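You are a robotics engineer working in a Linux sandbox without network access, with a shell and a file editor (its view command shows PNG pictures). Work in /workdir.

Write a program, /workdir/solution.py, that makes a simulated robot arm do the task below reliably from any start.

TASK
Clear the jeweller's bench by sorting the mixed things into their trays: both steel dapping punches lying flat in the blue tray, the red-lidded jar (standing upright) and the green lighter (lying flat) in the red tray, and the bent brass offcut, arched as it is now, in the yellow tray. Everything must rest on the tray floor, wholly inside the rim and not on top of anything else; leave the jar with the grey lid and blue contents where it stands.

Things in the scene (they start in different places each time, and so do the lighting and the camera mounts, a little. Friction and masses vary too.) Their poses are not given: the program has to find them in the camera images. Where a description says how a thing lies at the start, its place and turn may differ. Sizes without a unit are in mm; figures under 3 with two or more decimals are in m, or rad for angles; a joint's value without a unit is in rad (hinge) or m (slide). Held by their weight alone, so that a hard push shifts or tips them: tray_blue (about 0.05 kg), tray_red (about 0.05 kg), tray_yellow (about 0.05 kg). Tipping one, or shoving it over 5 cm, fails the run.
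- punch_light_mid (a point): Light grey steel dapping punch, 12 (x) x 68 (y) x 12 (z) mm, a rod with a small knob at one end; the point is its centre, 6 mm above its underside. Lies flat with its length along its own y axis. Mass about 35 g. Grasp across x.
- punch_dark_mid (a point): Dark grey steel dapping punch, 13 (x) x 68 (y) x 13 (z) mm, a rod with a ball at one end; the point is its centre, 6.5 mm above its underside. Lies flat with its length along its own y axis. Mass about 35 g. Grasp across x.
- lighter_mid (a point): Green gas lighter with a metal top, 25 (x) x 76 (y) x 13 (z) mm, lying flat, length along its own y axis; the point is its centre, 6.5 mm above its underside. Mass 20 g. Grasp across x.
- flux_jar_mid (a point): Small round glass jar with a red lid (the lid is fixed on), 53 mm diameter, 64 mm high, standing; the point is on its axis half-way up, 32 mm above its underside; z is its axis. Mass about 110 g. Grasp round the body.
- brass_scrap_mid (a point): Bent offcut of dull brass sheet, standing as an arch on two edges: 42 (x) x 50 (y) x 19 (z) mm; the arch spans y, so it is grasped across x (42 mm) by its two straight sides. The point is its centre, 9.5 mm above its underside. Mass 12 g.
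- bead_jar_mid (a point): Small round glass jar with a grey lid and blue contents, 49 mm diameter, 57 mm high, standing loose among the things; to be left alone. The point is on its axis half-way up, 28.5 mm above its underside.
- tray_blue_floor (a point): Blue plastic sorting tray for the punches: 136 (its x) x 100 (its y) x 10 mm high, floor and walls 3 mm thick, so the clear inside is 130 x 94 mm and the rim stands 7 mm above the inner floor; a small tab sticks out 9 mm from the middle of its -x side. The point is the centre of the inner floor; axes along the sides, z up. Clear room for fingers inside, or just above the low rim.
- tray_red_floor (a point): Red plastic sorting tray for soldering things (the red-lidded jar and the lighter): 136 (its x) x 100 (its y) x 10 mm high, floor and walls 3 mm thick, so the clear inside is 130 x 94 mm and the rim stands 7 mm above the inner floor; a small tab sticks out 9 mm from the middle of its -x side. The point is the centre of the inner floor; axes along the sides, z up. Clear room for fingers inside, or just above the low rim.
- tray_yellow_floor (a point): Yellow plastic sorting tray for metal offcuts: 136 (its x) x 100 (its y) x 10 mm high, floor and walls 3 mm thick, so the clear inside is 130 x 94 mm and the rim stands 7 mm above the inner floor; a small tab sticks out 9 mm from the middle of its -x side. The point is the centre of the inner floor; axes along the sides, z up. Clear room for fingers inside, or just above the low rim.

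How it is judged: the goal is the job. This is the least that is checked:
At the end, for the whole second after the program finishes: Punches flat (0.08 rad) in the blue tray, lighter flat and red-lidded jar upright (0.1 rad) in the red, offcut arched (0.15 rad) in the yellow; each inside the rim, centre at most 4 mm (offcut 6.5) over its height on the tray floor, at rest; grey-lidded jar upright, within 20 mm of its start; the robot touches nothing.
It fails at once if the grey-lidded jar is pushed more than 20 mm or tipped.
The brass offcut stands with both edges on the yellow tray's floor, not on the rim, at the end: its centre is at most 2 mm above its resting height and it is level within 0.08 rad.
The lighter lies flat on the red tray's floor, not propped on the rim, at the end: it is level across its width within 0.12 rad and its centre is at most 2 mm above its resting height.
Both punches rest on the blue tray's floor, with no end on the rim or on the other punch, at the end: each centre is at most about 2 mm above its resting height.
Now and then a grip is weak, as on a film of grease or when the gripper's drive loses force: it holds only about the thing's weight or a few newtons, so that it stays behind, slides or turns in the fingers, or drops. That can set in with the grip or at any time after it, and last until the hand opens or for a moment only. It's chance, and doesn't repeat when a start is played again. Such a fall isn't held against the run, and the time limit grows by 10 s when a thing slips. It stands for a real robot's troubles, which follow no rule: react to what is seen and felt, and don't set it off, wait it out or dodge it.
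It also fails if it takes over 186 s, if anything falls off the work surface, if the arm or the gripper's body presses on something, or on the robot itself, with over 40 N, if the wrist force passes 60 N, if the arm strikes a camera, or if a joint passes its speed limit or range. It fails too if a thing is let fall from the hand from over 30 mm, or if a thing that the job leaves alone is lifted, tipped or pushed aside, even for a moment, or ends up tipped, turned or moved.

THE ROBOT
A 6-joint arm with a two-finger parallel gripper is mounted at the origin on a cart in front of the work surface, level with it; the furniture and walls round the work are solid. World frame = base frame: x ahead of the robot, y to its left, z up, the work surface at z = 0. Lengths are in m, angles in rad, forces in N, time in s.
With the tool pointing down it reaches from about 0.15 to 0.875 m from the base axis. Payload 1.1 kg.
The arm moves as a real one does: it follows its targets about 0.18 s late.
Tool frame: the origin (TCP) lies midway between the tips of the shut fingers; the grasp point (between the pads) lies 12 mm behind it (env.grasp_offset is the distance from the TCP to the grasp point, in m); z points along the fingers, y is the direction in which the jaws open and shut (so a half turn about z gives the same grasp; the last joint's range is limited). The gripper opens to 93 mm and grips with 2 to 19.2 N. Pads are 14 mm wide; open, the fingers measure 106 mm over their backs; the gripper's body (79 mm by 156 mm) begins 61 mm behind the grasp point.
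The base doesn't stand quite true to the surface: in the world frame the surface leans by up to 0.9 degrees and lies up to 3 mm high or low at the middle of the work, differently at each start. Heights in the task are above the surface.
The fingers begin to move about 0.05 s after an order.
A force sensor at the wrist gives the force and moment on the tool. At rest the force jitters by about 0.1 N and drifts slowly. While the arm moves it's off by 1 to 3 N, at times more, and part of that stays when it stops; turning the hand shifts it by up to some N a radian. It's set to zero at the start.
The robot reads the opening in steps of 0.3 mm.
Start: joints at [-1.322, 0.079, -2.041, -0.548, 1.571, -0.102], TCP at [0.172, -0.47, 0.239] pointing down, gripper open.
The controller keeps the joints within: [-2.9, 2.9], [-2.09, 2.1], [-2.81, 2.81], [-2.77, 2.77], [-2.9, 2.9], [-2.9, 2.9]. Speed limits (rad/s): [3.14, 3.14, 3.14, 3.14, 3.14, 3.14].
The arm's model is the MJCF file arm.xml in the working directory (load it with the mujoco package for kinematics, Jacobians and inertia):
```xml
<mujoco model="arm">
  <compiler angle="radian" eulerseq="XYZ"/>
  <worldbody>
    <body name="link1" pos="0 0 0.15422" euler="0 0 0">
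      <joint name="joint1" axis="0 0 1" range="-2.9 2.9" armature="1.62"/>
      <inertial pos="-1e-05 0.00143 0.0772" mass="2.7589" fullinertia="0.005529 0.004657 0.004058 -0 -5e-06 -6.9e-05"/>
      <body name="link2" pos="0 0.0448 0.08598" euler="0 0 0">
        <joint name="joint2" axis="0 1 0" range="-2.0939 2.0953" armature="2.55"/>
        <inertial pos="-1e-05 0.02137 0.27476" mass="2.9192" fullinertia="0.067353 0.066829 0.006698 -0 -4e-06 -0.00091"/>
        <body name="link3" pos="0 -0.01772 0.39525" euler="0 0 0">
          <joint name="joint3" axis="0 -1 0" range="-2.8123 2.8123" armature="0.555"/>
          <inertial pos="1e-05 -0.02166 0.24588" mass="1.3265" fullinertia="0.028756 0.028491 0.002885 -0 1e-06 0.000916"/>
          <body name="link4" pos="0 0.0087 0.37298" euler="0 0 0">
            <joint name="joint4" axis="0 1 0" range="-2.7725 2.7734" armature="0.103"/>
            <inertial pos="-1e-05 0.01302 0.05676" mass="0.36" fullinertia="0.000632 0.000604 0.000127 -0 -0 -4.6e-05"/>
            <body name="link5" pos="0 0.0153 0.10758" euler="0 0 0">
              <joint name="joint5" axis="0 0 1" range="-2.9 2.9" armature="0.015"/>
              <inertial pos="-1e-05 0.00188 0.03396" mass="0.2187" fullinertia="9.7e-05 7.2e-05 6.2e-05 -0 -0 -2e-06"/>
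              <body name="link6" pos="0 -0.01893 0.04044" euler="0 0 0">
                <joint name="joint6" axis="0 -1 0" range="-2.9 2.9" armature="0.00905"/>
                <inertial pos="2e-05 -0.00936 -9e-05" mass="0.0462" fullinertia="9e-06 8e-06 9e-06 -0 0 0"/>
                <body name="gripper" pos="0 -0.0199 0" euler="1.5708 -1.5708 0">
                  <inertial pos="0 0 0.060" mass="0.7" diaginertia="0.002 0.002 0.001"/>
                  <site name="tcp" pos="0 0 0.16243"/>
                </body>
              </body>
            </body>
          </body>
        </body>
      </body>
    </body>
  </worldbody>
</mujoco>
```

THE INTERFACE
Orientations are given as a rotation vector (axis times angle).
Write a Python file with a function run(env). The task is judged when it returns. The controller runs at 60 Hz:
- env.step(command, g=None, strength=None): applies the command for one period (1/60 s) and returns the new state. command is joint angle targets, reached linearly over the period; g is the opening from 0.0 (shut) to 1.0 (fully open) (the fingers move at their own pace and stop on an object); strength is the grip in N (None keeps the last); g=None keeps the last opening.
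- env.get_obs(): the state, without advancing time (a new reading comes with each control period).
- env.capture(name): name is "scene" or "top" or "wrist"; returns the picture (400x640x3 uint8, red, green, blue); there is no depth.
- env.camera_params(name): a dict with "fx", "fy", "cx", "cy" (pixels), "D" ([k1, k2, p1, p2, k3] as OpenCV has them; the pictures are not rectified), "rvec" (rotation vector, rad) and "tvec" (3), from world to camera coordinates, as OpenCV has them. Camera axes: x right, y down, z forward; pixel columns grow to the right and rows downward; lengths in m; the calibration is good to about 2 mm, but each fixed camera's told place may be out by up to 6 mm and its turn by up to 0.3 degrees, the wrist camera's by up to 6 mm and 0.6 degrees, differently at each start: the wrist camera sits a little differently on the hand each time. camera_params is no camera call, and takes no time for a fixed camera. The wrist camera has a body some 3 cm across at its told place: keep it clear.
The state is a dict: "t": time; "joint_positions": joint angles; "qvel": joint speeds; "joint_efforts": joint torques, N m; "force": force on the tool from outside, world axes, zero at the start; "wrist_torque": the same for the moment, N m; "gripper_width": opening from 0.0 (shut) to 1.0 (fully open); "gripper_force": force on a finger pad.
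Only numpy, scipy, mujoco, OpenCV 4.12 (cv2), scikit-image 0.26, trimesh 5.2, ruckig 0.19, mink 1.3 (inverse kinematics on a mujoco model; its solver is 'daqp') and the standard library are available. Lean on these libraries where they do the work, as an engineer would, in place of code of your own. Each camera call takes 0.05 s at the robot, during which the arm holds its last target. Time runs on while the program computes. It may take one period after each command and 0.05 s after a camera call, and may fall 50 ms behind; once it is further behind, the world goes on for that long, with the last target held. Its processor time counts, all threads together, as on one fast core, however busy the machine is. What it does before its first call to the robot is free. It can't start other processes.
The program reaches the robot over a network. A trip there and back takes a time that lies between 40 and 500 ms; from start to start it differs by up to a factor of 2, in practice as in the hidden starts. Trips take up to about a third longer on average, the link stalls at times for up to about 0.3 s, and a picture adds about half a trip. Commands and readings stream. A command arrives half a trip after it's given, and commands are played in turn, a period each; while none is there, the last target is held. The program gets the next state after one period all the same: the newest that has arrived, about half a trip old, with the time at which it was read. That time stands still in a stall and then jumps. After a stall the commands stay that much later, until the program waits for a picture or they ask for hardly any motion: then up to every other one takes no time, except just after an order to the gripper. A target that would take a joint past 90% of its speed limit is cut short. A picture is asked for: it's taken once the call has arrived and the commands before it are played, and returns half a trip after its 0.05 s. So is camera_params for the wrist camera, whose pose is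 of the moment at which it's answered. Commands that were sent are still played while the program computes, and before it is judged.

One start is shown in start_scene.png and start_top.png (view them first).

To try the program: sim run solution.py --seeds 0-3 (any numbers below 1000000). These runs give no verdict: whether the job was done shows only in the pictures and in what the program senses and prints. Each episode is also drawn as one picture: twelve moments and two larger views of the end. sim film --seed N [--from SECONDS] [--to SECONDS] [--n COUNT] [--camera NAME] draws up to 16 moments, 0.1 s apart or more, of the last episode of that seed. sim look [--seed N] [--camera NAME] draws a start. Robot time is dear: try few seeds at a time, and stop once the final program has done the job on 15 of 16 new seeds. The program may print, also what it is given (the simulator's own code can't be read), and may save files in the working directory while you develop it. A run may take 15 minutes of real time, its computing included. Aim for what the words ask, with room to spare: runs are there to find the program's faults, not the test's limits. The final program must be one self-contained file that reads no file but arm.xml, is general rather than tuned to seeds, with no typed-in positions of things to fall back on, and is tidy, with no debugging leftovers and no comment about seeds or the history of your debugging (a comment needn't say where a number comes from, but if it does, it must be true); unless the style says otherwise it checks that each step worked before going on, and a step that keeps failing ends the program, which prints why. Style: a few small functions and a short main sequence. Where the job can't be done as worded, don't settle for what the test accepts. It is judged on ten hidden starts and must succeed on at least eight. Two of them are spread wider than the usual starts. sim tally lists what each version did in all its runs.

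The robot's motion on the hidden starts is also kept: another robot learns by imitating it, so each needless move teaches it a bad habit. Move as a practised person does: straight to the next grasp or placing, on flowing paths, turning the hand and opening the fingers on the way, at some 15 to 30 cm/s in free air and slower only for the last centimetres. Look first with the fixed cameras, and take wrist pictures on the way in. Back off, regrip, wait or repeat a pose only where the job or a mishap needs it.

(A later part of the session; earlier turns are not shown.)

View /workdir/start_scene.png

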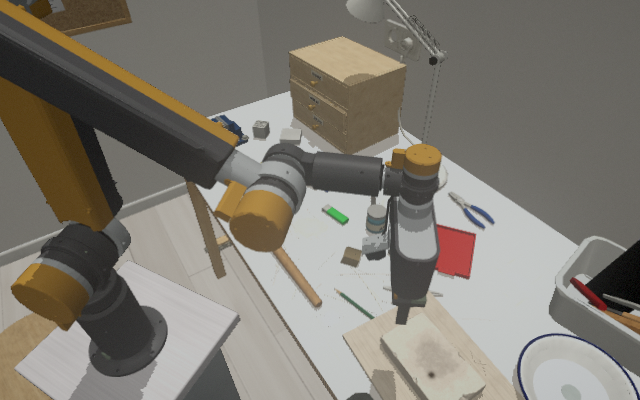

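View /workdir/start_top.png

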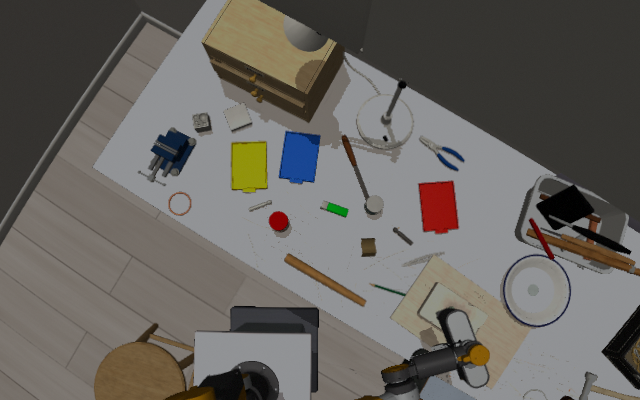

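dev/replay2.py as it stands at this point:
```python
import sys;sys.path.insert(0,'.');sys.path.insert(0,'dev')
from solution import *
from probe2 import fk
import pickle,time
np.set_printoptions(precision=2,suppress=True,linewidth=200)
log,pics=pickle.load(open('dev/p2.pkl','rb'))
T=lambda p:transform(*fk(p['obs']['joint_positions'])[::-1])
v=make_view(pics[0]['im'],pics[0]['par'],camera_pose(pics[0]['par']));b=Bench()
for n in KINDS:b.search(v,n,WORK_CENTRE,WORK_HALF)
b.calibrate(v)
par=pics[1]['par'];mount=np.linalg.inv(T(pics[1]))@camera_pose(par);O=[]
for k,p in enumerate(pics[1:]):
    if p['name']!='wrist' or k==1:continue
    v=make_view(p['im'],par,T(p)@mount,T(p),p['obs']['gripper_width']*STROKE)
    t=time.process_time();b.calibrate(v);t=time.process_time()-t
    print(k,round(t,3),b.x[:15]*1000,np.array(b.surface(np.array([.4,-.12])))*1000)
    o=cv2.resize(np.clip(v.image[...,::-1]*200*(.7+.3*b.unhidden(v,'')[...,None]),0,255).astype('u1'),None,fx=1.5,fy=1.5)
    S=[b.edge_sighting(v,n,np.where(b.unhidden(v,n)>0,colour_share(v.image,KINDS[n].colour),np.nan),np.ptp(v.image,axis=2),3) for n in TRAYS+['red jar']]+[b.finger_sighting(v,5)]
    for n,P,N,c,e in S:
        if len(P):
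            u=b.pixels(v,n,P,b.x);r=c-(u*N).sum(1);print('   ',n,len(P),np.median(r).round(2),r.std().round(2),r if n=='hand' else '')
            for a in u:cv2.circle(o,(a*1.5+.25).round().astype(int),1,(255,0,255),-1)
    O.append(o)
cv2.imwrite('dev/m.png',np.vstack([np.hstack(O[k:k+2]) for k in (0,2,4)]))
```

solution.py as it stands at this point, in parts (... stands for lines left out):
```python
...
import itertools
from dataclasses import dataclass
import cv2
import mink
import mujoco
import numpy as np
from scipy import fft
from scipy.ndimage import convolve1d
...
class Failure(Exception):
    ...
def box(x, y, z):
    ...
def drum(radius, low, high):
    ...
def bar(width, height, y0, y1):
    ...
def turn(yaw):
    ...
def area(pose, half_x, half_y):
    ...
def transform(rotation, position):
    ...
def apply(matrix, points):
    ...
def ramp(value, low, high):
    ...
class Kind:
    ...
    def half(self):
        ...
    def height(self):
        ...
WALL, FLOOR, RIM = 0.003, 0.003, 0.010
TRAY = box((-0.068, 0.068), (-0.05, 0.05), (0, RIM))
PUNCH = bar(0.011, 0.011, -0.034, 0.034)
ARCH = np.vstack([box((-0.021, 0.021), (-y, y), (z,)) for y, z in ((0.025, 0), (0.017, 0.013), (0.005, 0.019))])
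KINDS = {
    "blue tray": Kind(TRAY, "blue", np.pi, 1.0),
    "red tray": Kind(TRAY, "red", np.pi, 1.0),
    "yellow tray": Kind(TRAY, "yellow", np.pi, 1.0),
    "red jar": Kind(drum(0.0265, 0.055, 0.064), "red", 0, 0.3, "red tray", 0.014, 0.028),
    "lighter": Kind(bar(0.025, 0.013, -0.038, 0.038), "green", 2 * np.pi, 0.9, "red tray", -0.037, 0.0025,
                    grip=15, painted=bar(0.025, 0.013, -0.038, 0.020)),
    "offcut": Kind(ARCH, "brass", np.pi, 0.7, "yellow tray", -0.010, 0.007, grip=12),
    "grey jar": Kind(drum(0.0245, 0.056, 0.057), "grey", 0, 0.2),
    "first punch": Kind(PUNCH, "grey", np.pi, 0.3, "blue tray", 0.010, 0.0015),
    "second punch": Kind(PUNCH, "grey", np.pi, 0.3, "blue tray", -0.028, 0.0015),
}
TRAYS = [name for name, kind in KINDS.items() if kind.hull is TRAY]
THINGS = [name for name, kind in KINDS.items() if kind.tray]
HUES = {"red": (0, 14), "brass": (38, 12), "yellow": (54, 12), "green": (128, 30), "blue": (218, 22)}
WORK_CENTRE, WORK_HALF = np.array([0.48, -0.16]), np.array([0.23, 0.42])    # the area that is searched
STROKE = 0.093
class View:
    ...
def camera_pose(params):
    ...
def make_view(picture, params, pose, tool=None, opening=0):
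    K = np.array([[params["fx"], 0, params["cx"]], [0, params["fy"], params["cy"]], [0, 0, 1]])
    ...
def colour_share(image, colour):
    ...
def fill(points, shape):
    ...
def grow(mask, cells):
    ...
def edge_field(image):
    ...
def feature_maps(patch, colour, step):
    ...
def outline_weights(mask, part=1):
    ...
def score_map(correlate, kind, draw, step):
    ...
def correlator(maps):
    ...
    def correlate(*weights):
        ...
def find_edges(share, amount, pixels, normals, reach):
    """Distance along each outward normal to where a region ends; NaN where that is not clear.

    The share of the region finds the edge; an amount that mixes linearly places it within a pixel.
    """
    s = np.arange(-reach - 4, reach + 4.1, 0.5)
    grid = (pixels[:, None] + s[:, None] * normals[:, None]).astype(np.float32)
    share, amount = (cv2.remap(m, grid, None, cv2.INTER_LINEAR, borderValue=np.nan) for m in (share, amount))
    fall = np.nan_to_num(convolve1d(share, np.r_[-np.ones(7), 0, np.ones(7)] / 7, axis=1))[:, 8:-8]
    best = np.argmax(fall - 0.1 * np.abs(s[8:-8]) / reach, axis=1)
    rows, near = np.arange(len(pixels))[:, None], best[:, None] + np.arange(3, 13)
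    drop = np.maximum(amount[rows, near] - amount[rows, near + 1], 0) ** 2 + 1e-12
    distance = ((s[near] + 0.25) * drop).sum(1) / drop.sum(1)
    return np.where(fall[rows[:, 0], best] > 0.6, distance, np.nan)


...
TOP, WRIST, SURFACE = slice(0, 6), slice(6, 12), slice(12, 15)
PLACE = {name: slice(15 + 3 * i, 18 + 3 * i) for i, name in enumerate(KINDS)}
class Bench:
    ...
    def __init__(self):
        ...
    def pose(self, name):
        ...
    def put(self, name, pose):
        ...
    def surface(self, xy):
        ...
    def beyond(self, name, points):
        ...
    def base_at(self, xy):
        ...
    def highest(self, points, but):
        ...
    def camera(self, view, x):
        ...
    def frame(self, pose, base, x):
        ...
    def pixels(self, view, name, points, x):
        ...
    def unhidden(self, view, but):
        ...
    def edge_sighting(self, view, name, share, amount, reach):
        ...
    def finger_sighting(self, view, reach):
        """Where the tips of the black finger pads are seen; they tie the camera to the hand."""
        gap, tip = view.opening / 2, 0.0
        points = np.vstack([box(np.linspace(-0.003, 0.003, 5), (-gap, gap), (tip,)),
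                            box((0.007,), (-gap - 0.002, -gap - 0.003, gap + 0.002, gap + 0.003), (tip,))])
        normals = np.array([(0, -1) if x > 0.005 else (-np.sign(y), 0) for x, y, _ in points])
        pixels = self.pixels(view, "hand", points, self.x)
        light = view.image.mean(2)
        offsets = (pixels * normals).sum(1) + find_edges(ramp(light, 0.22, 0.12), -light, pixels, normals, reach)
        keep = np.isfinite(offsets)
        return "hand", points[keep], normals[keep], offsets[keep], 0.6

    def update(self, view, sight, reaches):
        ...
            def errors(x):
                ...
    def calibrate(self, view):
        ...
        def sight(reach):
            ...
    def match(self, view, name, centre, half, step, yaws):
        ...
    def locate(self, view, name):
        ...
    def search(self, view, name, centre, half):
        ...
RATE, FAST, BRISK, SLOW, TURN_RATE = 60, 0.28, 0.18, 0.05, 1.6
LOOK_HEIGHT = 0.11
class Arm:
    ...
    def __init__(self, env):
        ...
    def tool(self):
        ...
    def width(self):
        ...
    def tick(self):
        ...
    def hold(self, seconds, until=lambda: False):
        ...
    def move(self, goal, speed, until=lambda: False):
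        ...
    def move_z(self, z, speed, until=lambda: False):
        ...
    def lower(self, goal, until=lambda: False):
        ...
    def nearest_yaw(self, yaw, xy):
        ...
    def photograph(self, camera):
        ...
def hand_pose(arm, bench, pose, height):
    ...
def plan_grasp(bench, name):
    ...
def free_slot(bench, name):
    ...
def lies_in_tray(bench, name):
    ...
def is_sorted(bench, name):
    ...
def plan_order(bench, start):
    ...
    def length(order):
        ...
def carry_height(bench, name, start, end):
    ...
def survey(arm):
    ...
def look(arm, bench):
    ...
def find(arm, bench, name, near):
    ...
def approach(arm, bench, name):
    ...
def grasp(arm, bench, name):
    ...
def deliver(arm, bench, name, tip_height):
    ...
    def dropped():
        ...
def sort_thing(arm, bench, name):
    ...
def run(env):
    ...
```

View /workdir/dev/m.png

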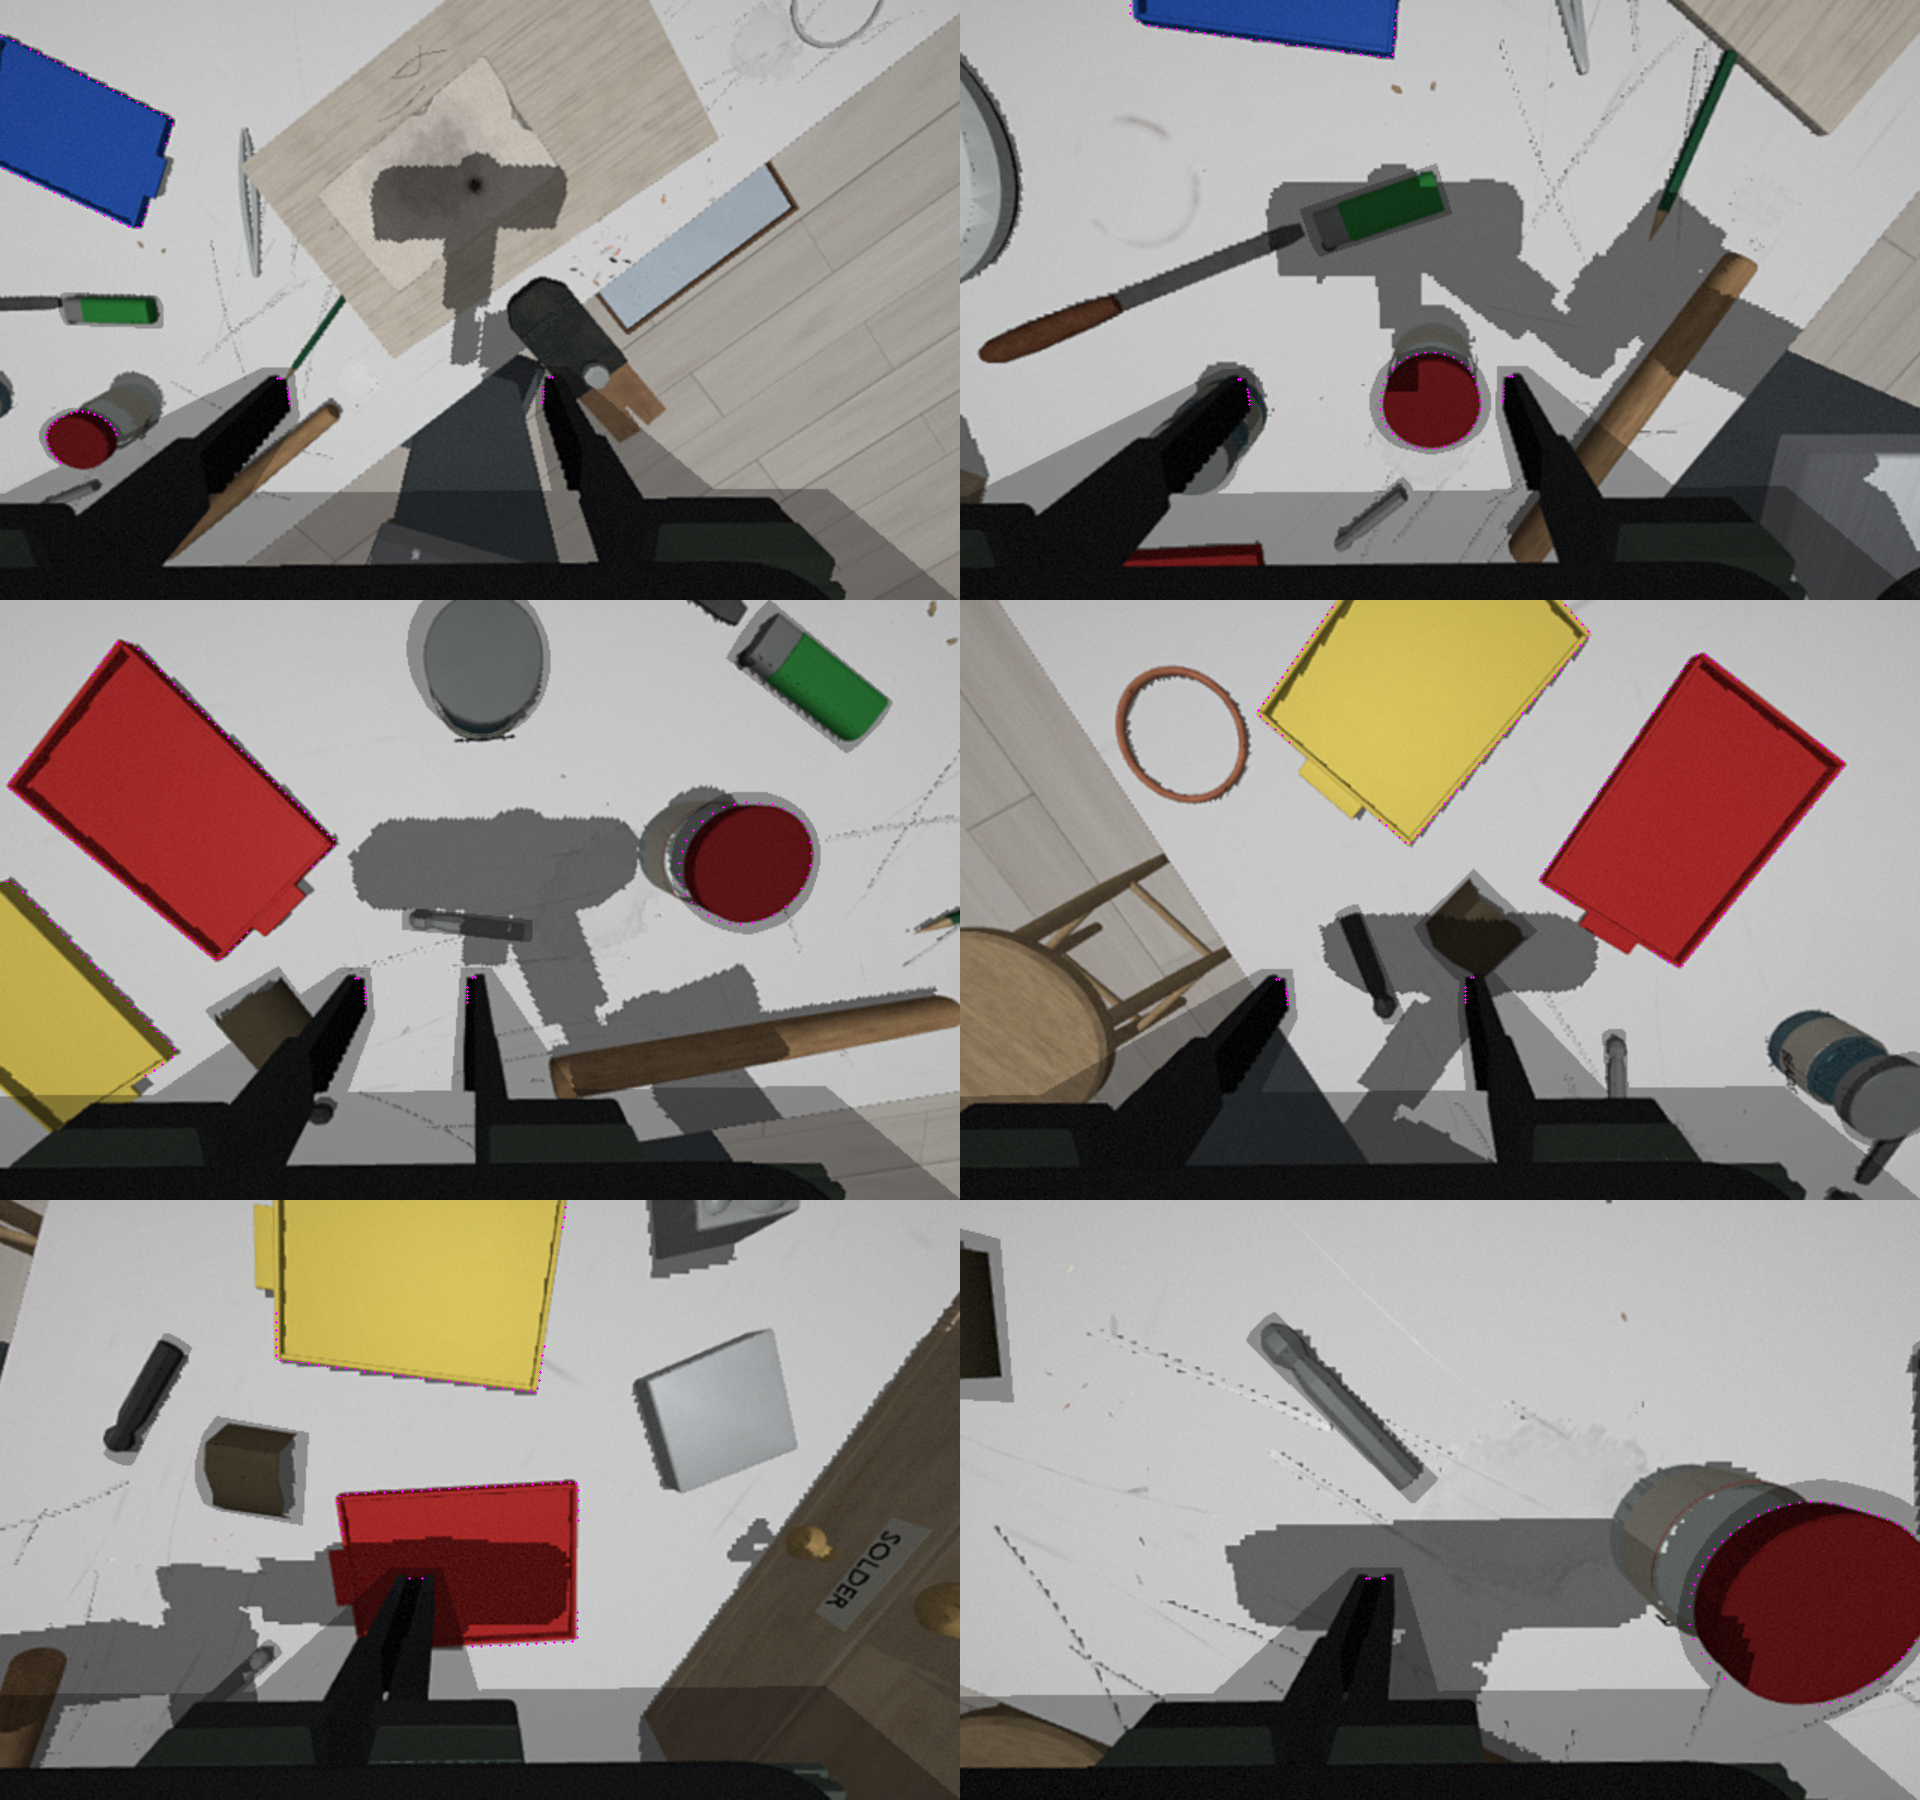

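```bash
cd /workdir; cat > dev/fitdim.py <<'E'
exec(open('dev/replay2.py').read().split("par=pics[1]")[0])
from scipy.optimize import least_squares
par=pics[1]['par'];mount=np.linalg.inv(T(pics[1]))@camera_pose(par)
V=[v]+[make_view(p['im'],par,T(p)@mount,T(p),p['obs']['gripper_width']*STROKE) for k,p in enumerate(pics[1:]) if p['name']=='wrist' and k!=1]
for w in V[1:]:b.calibrate(w)
S=[]
for w in V:
    S+=[(w,*b.edge_sighting(w,n,np.where(b.unhidden(w,n)>0,colour_share(w.image,KINDS[n].colour),np.nan),np.ptp(w.image,axis=2),6)) for n in TRAYS+['red jar']]
    if w.opening>.03:S.append((w,*b.finger_sighting(w,5)))
S=[s for s in S if len(s[2])]
sp=np.r_[[0.0035] * 3, [0.003] * 3, [0.0035] * 3, [0.006] * 3, 0.002, 0.008, 0.008, [1] * 3 * len(KINDS)]
def f(y,touch,show=0):
    x=y[:42];dr,dlo,dhi,fz,fx,fg,eb,df,ft=y[42:];out=[]
    for w,n,P,N,c,e in S:
        P=P.copy()
        if n=='red jar':
            t=(P[:,2]-.055)/.009;P[:,:2]*=1+dr/.0265;P[:,2]+=dlo*(1-t)+dhi*t
        if n=='hand':P[:,2]+=fz;P[:,0]+=fx*(P[:,0]>.005);P[:,1]+=fg*np.sign(P[:,1])
        u=b.pixels(w,n,P,x)
        if w.tool is not None:u=w.K[:2,2]+(u-w.K[:2,2])*(1+df)
        r=(u*N).sum(1)-c+eb*100*(n!='hand');out.append(r/.4)
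        if show:print('  ',n,len(r),np.median(r).round(2),r.std().round(2))
    z=x[12]+x[13:15]@([.4,-.12]-WORK_CENTRE)
    if show:print('z',z*1000)
    return np.r_[np.concatenate(out),x/sp,y[42:]/.01,touch*(z-.003)/.0001]
for t in(0,1):
    r=least_squares(f,np.r_[b.x,np.zeros(9)],args=(t,),loss='soft_l1',x_scale=.001);print(r.cost,r.x[:15]*1000,'\n dr,dlo,dhi,fz,fx,fg,eb,df',r.x[42:]*1000);f(r.x,t,t==1)
print([p['obs']['gripper_width'] for p in pics])
E
python dev/fitdim.py
```

```text
146.85093012086202 [ 0.24  3.23  3.1  -0.98 -0.24 -2.95 -3.36 -4.23  1.2   1.35 11.91  2.16  1.96 -5.17  9.06] 
 dr,dlo,dhi,fz,fx,fg,eb,df [-1.03 -1.56 -0.87 -2.68  0.49 -0.4  -5.69  2.18  0.  ]
146.85777307417447 [ 0.24  3.21  2.85 -0.97 -0.25 -2.95 -3.36 -4.16  0.95  1.34 11.91  2.16  2.22 -5.18  9.06] 
 dr,dlo,dhi,fz,fx,fg,eb,df [-1.03 -1.56 -0.87 -2.94  0.49 -0.4  -5.69  2.18  0.  ]
   blue tray 21 -0.08 0.18
   red tray 20 -0.09 0.22
   yellow tray 20 -0.06 0.36
   red jar 34 -0.38 0.16
   blue tray 43 0.23 0.14
   red jar 21 -0.13 0.18
   hand 14 -0.0 0.33
   blue tray 36 0.09 0.37
   red jar 34 -0.01 0.24
   hand 14 0.01 0.41
   red tray 81 0.06 0.29
   yellow tray 32 -0.07 0.14
   red jar 34 0.02 0.26
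   hand 14 0.04 0.4
   red tray 78 -0.07 0.18
   yellow tray 62 -0.07 0.1
   hand 14 0.1 0.36
   red tray 51 0.15 0.26
   yellow tray 44 0.04 0.12
   red jar 46 -0.04 0.33
   red jar 36 0.11 0.34
z 2.999482859779329
[0.9988079896907216, 0.9988079896907216, 0.9988079896907216, 0.9988079896907216, 0.9988079896907216, 0.4008161512027492, 0.4008161512027492, 0.701428264604811, 0.701428264604811, 0.006464776632302406, 0.006464776632302406, 0.006464776632302406, 0.006464776632302406, 0.006464776632302406]
```

```bash
cd /workdir; python - <<'E'
import cv2,numpy as np,pickle
np.set_printoptions(linewidth=200)
log,pics=pickle.load(open('dev/p2.pkl','rb'))
W=[p['im'] for p in pics if p['name']=='wrist']
im=W[5]
for name,a in[('red top',im[186:200,300:306].mean(1)),('red right',im[204:208,378:392].mean(0)),('yel bottom',im[112:128,260:264].mean(1)),('yel right',im[50:53,362:378].mean(0)),('yel left',im[85:88,182:196].mean(0))]:print(name);print(a.T.round().astype(int))
z=lambda a:cv2.resize(np.clip(a[...,::-1]*1.5,0,255).astype('u1'),None,fx=12,fy=12,interpolation=cv2.INTER_NEAREST)
cv2.imwrite('dev/m.png',np.vstack([np.hstack([z(im[180:220,345:395]),z(im[95:135,325:375]),z(W[4][140:180,280:330])]),np.hstack([z(W[4][245:285,185:235]*2.),z(W[2][245:285,350:400]*2.),z(W[7][245:285,255:305]*2.)])]))
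E
```

View /workdir/dev/m.png

```text
red top
[[154 153 155 155 143  99  66  82 123 129 114 122 126 127]
 [149 149 152 153 137  72  17  14  32  34  28  29  31  31]
 [145 144 146 148 132  69  15  12  30  32  26  28  29  29]]
red right
[[128 104  54  79 116 127 117 133 154 154 152 153 153 152]
 [ 31  23  12  17  25  28  62 122 152 150 148 149 149 149]
 [ 28  22  10  18  23  27  59 119 147 145 143 144 144 143]]
yel bottom
[[134 156 156 132  80  86 117 130 153 154 152 153 152 153 152 152]
 [117 137 137 114  73  84 114 128 149 150 149 149 149 149 149 149]
 [ 51  60  60  47  49  84 112 123 144 144 144 144 144 144 144 143]]
yel right
[[165 165  95 102 155 155 140 131 150 150 150 150 148 150 147 149]
 [145 145  82  89 135 135 122 126 147 146 146 146 145 147 144 146]
 [ 66  66  35  37  59  55  57 116 145 142 141 141 139 142 139 140]]
yel left
[[150 152 150 144 153 159 129  67  57  60  98 158 158 155]
 [146 148 146 132 133 139 112  58  48  51  85 138 137 135]
 [142 146 145  95  58  60  48  23  17  19  35  60  61  59]]
```

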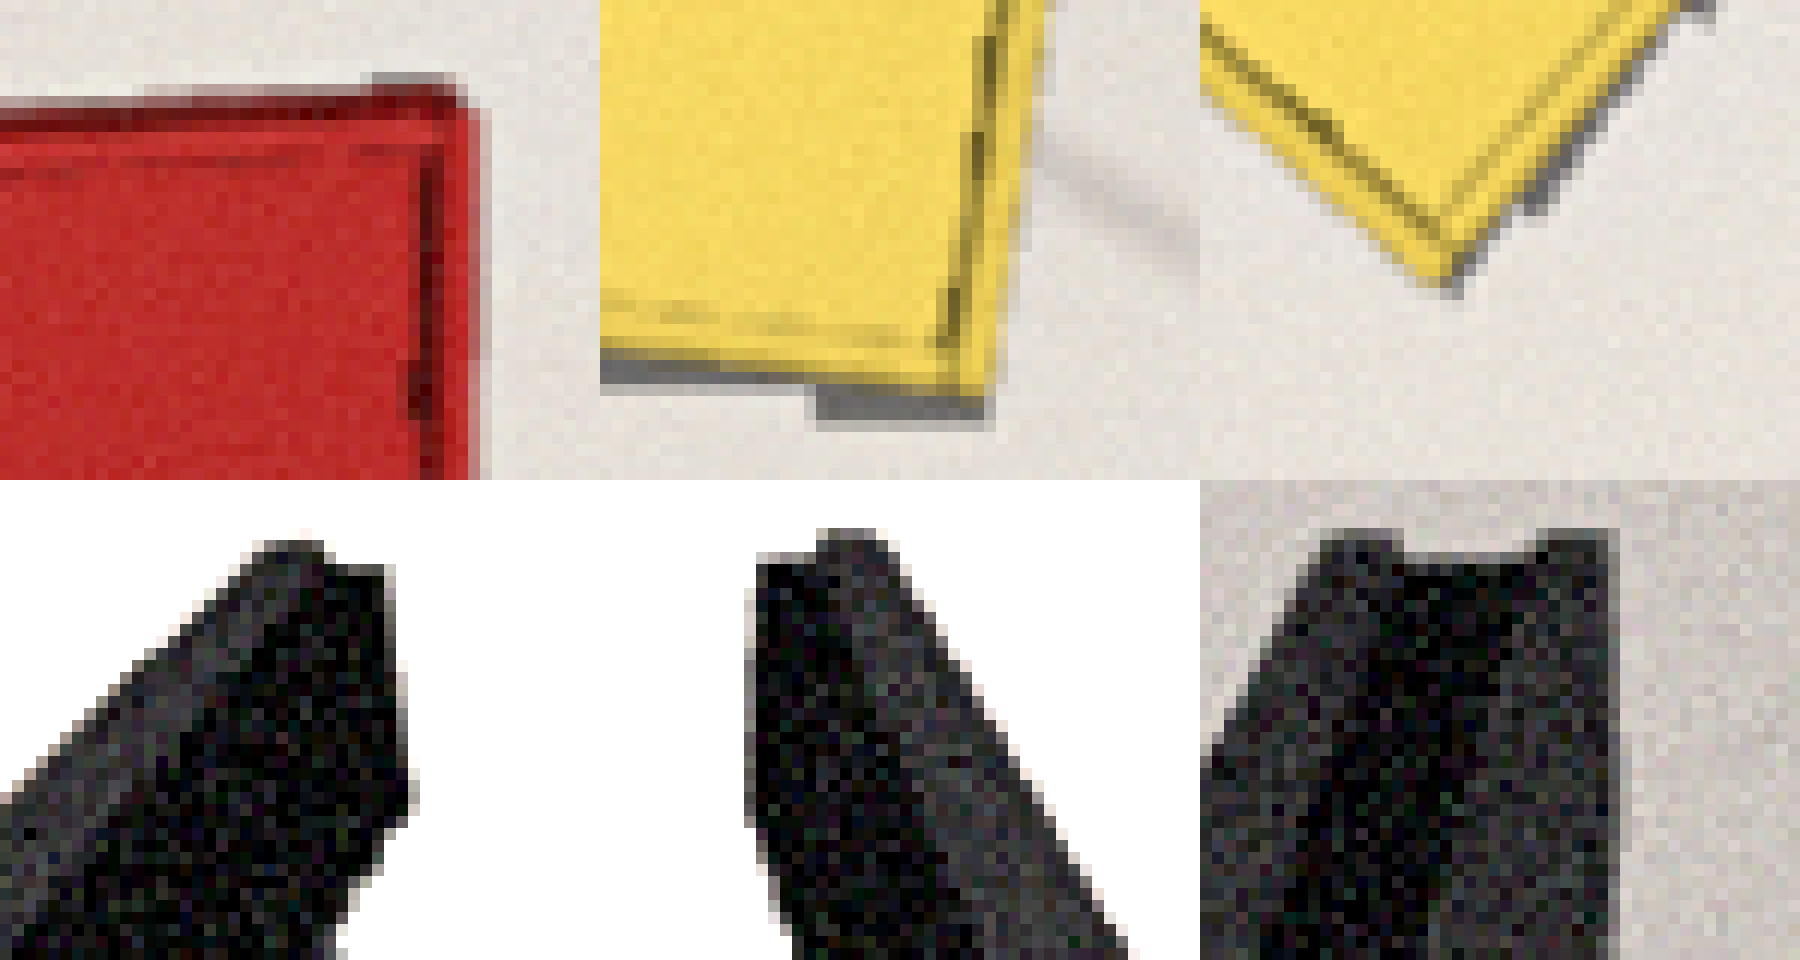

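```bash
cd /workdir; python - <<'E'
s=open('solution.py').read()
a=s.index("    rows, near = np.arange(len(pixels))");b=s.index("    return np.where(fall")
s=s[:a]+'''    rows, near = np.arange(len(pixels))[:, None], best[:, None] + np.arange(5, 13)
    profile = amount[rows, near] - amount[rows, near[:, -1:]]
    distance = s[best + 5] - 0.25 + 0.5 * np.clip(profile / (profile[:, :2].max(1, keepdims=True) + 1e-6), 0, 1).sum(1)
'''+s[b:]
s=s.replace("(-gap - 0.002, -gap - 0.003, gap + 0.002, gap + 0.003)","(-gap - 0.001, -gap - 0.0015, gap + 0.001, gap + 0.0015)")
open('solution.py','w').write(s)
s=open('dev/fitdim.py').read()
s=s.replace("eb*100*(n!='hand')","(ft if w.tool is None else eb)*100*(n!='hand')").replace("f(r.x,t,t==1)","f(r.x,t,t==1);print(r.x[12]+r.x[13:15]@([.4,-.12]-WORK_CENTRE))")
open('dev/fitdim.py','w').write(s)
E
python dev/fitdim.py
```

```text
89.80037045860095 [ 0.73  2.12  4.88 -2.02 -0.39 -2.59 -3.38 -4.03  0.98  1.62 11.87  1.73  2.12 -4.81  9.39] 
 dr,dlo,dhi,fz,fx,fg,eb,df [-1.01 -1.45 -0.8  -3.1   0.28 -0.42 -5.24  2.66 -1.46]
0.0028811822949357762
89.80161726877986 [ 0.73  2.12  4.76 -2.01 -0.39 -2.59 -3.38 -4.    0.87  1.62 11.87  1.73  2.24 -4.81  9.39] 
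 dr,dlo,dhi,fz,fx,fg,eb,df [-1.01 -1.45 -0.8  -3.22  0.28 -0.42 -5.24  2.66 -1.46]
   blue tray 22 0.14 0.2
   red tray 20 0.01 0.16
   yellow tray 20 -0.04 0.18
   red jar 34 -0.04 0.1
   blue tray 43 0.12 0.16
   red jar 21 -0.12 0.22
   hand 14 -0.02 0.16
   blue tray 36 0.01 0.29
   red jar 34 -0.05 0.2
   hand 14 -0.01 0.24
   red tray 81 0.05 0.22
   yellow tray 32 -0.02 0.15
   red jar 34 0.07 0.2
   hand 14 -0.0 0.28
   red tray 78 -0.03 0.14
   yellow tray 62 -0.08 0.12
   hand 14 0.09 0.14
   red tray 51 -0.05 0.15
   yellow tray 44 -0.06 0.12
   red jar 47 -0.03 0.3
   red jar 35 0.09 0.37
z 2.9997910236542973
0.002999791023654297
[0.9988079896907216, 0.9988079896907216, 0.9988079896907216, 0.9988079896907216, 0.9988079896907216, 0.4008161512027492, 0.4008161512027492, 0.701428264604811, 0.701428264604811, 0.006464776632302406, 0.006464776632302406, 0.006464776632302406, 0.006464776632302406, 0.006464776632302406]
```

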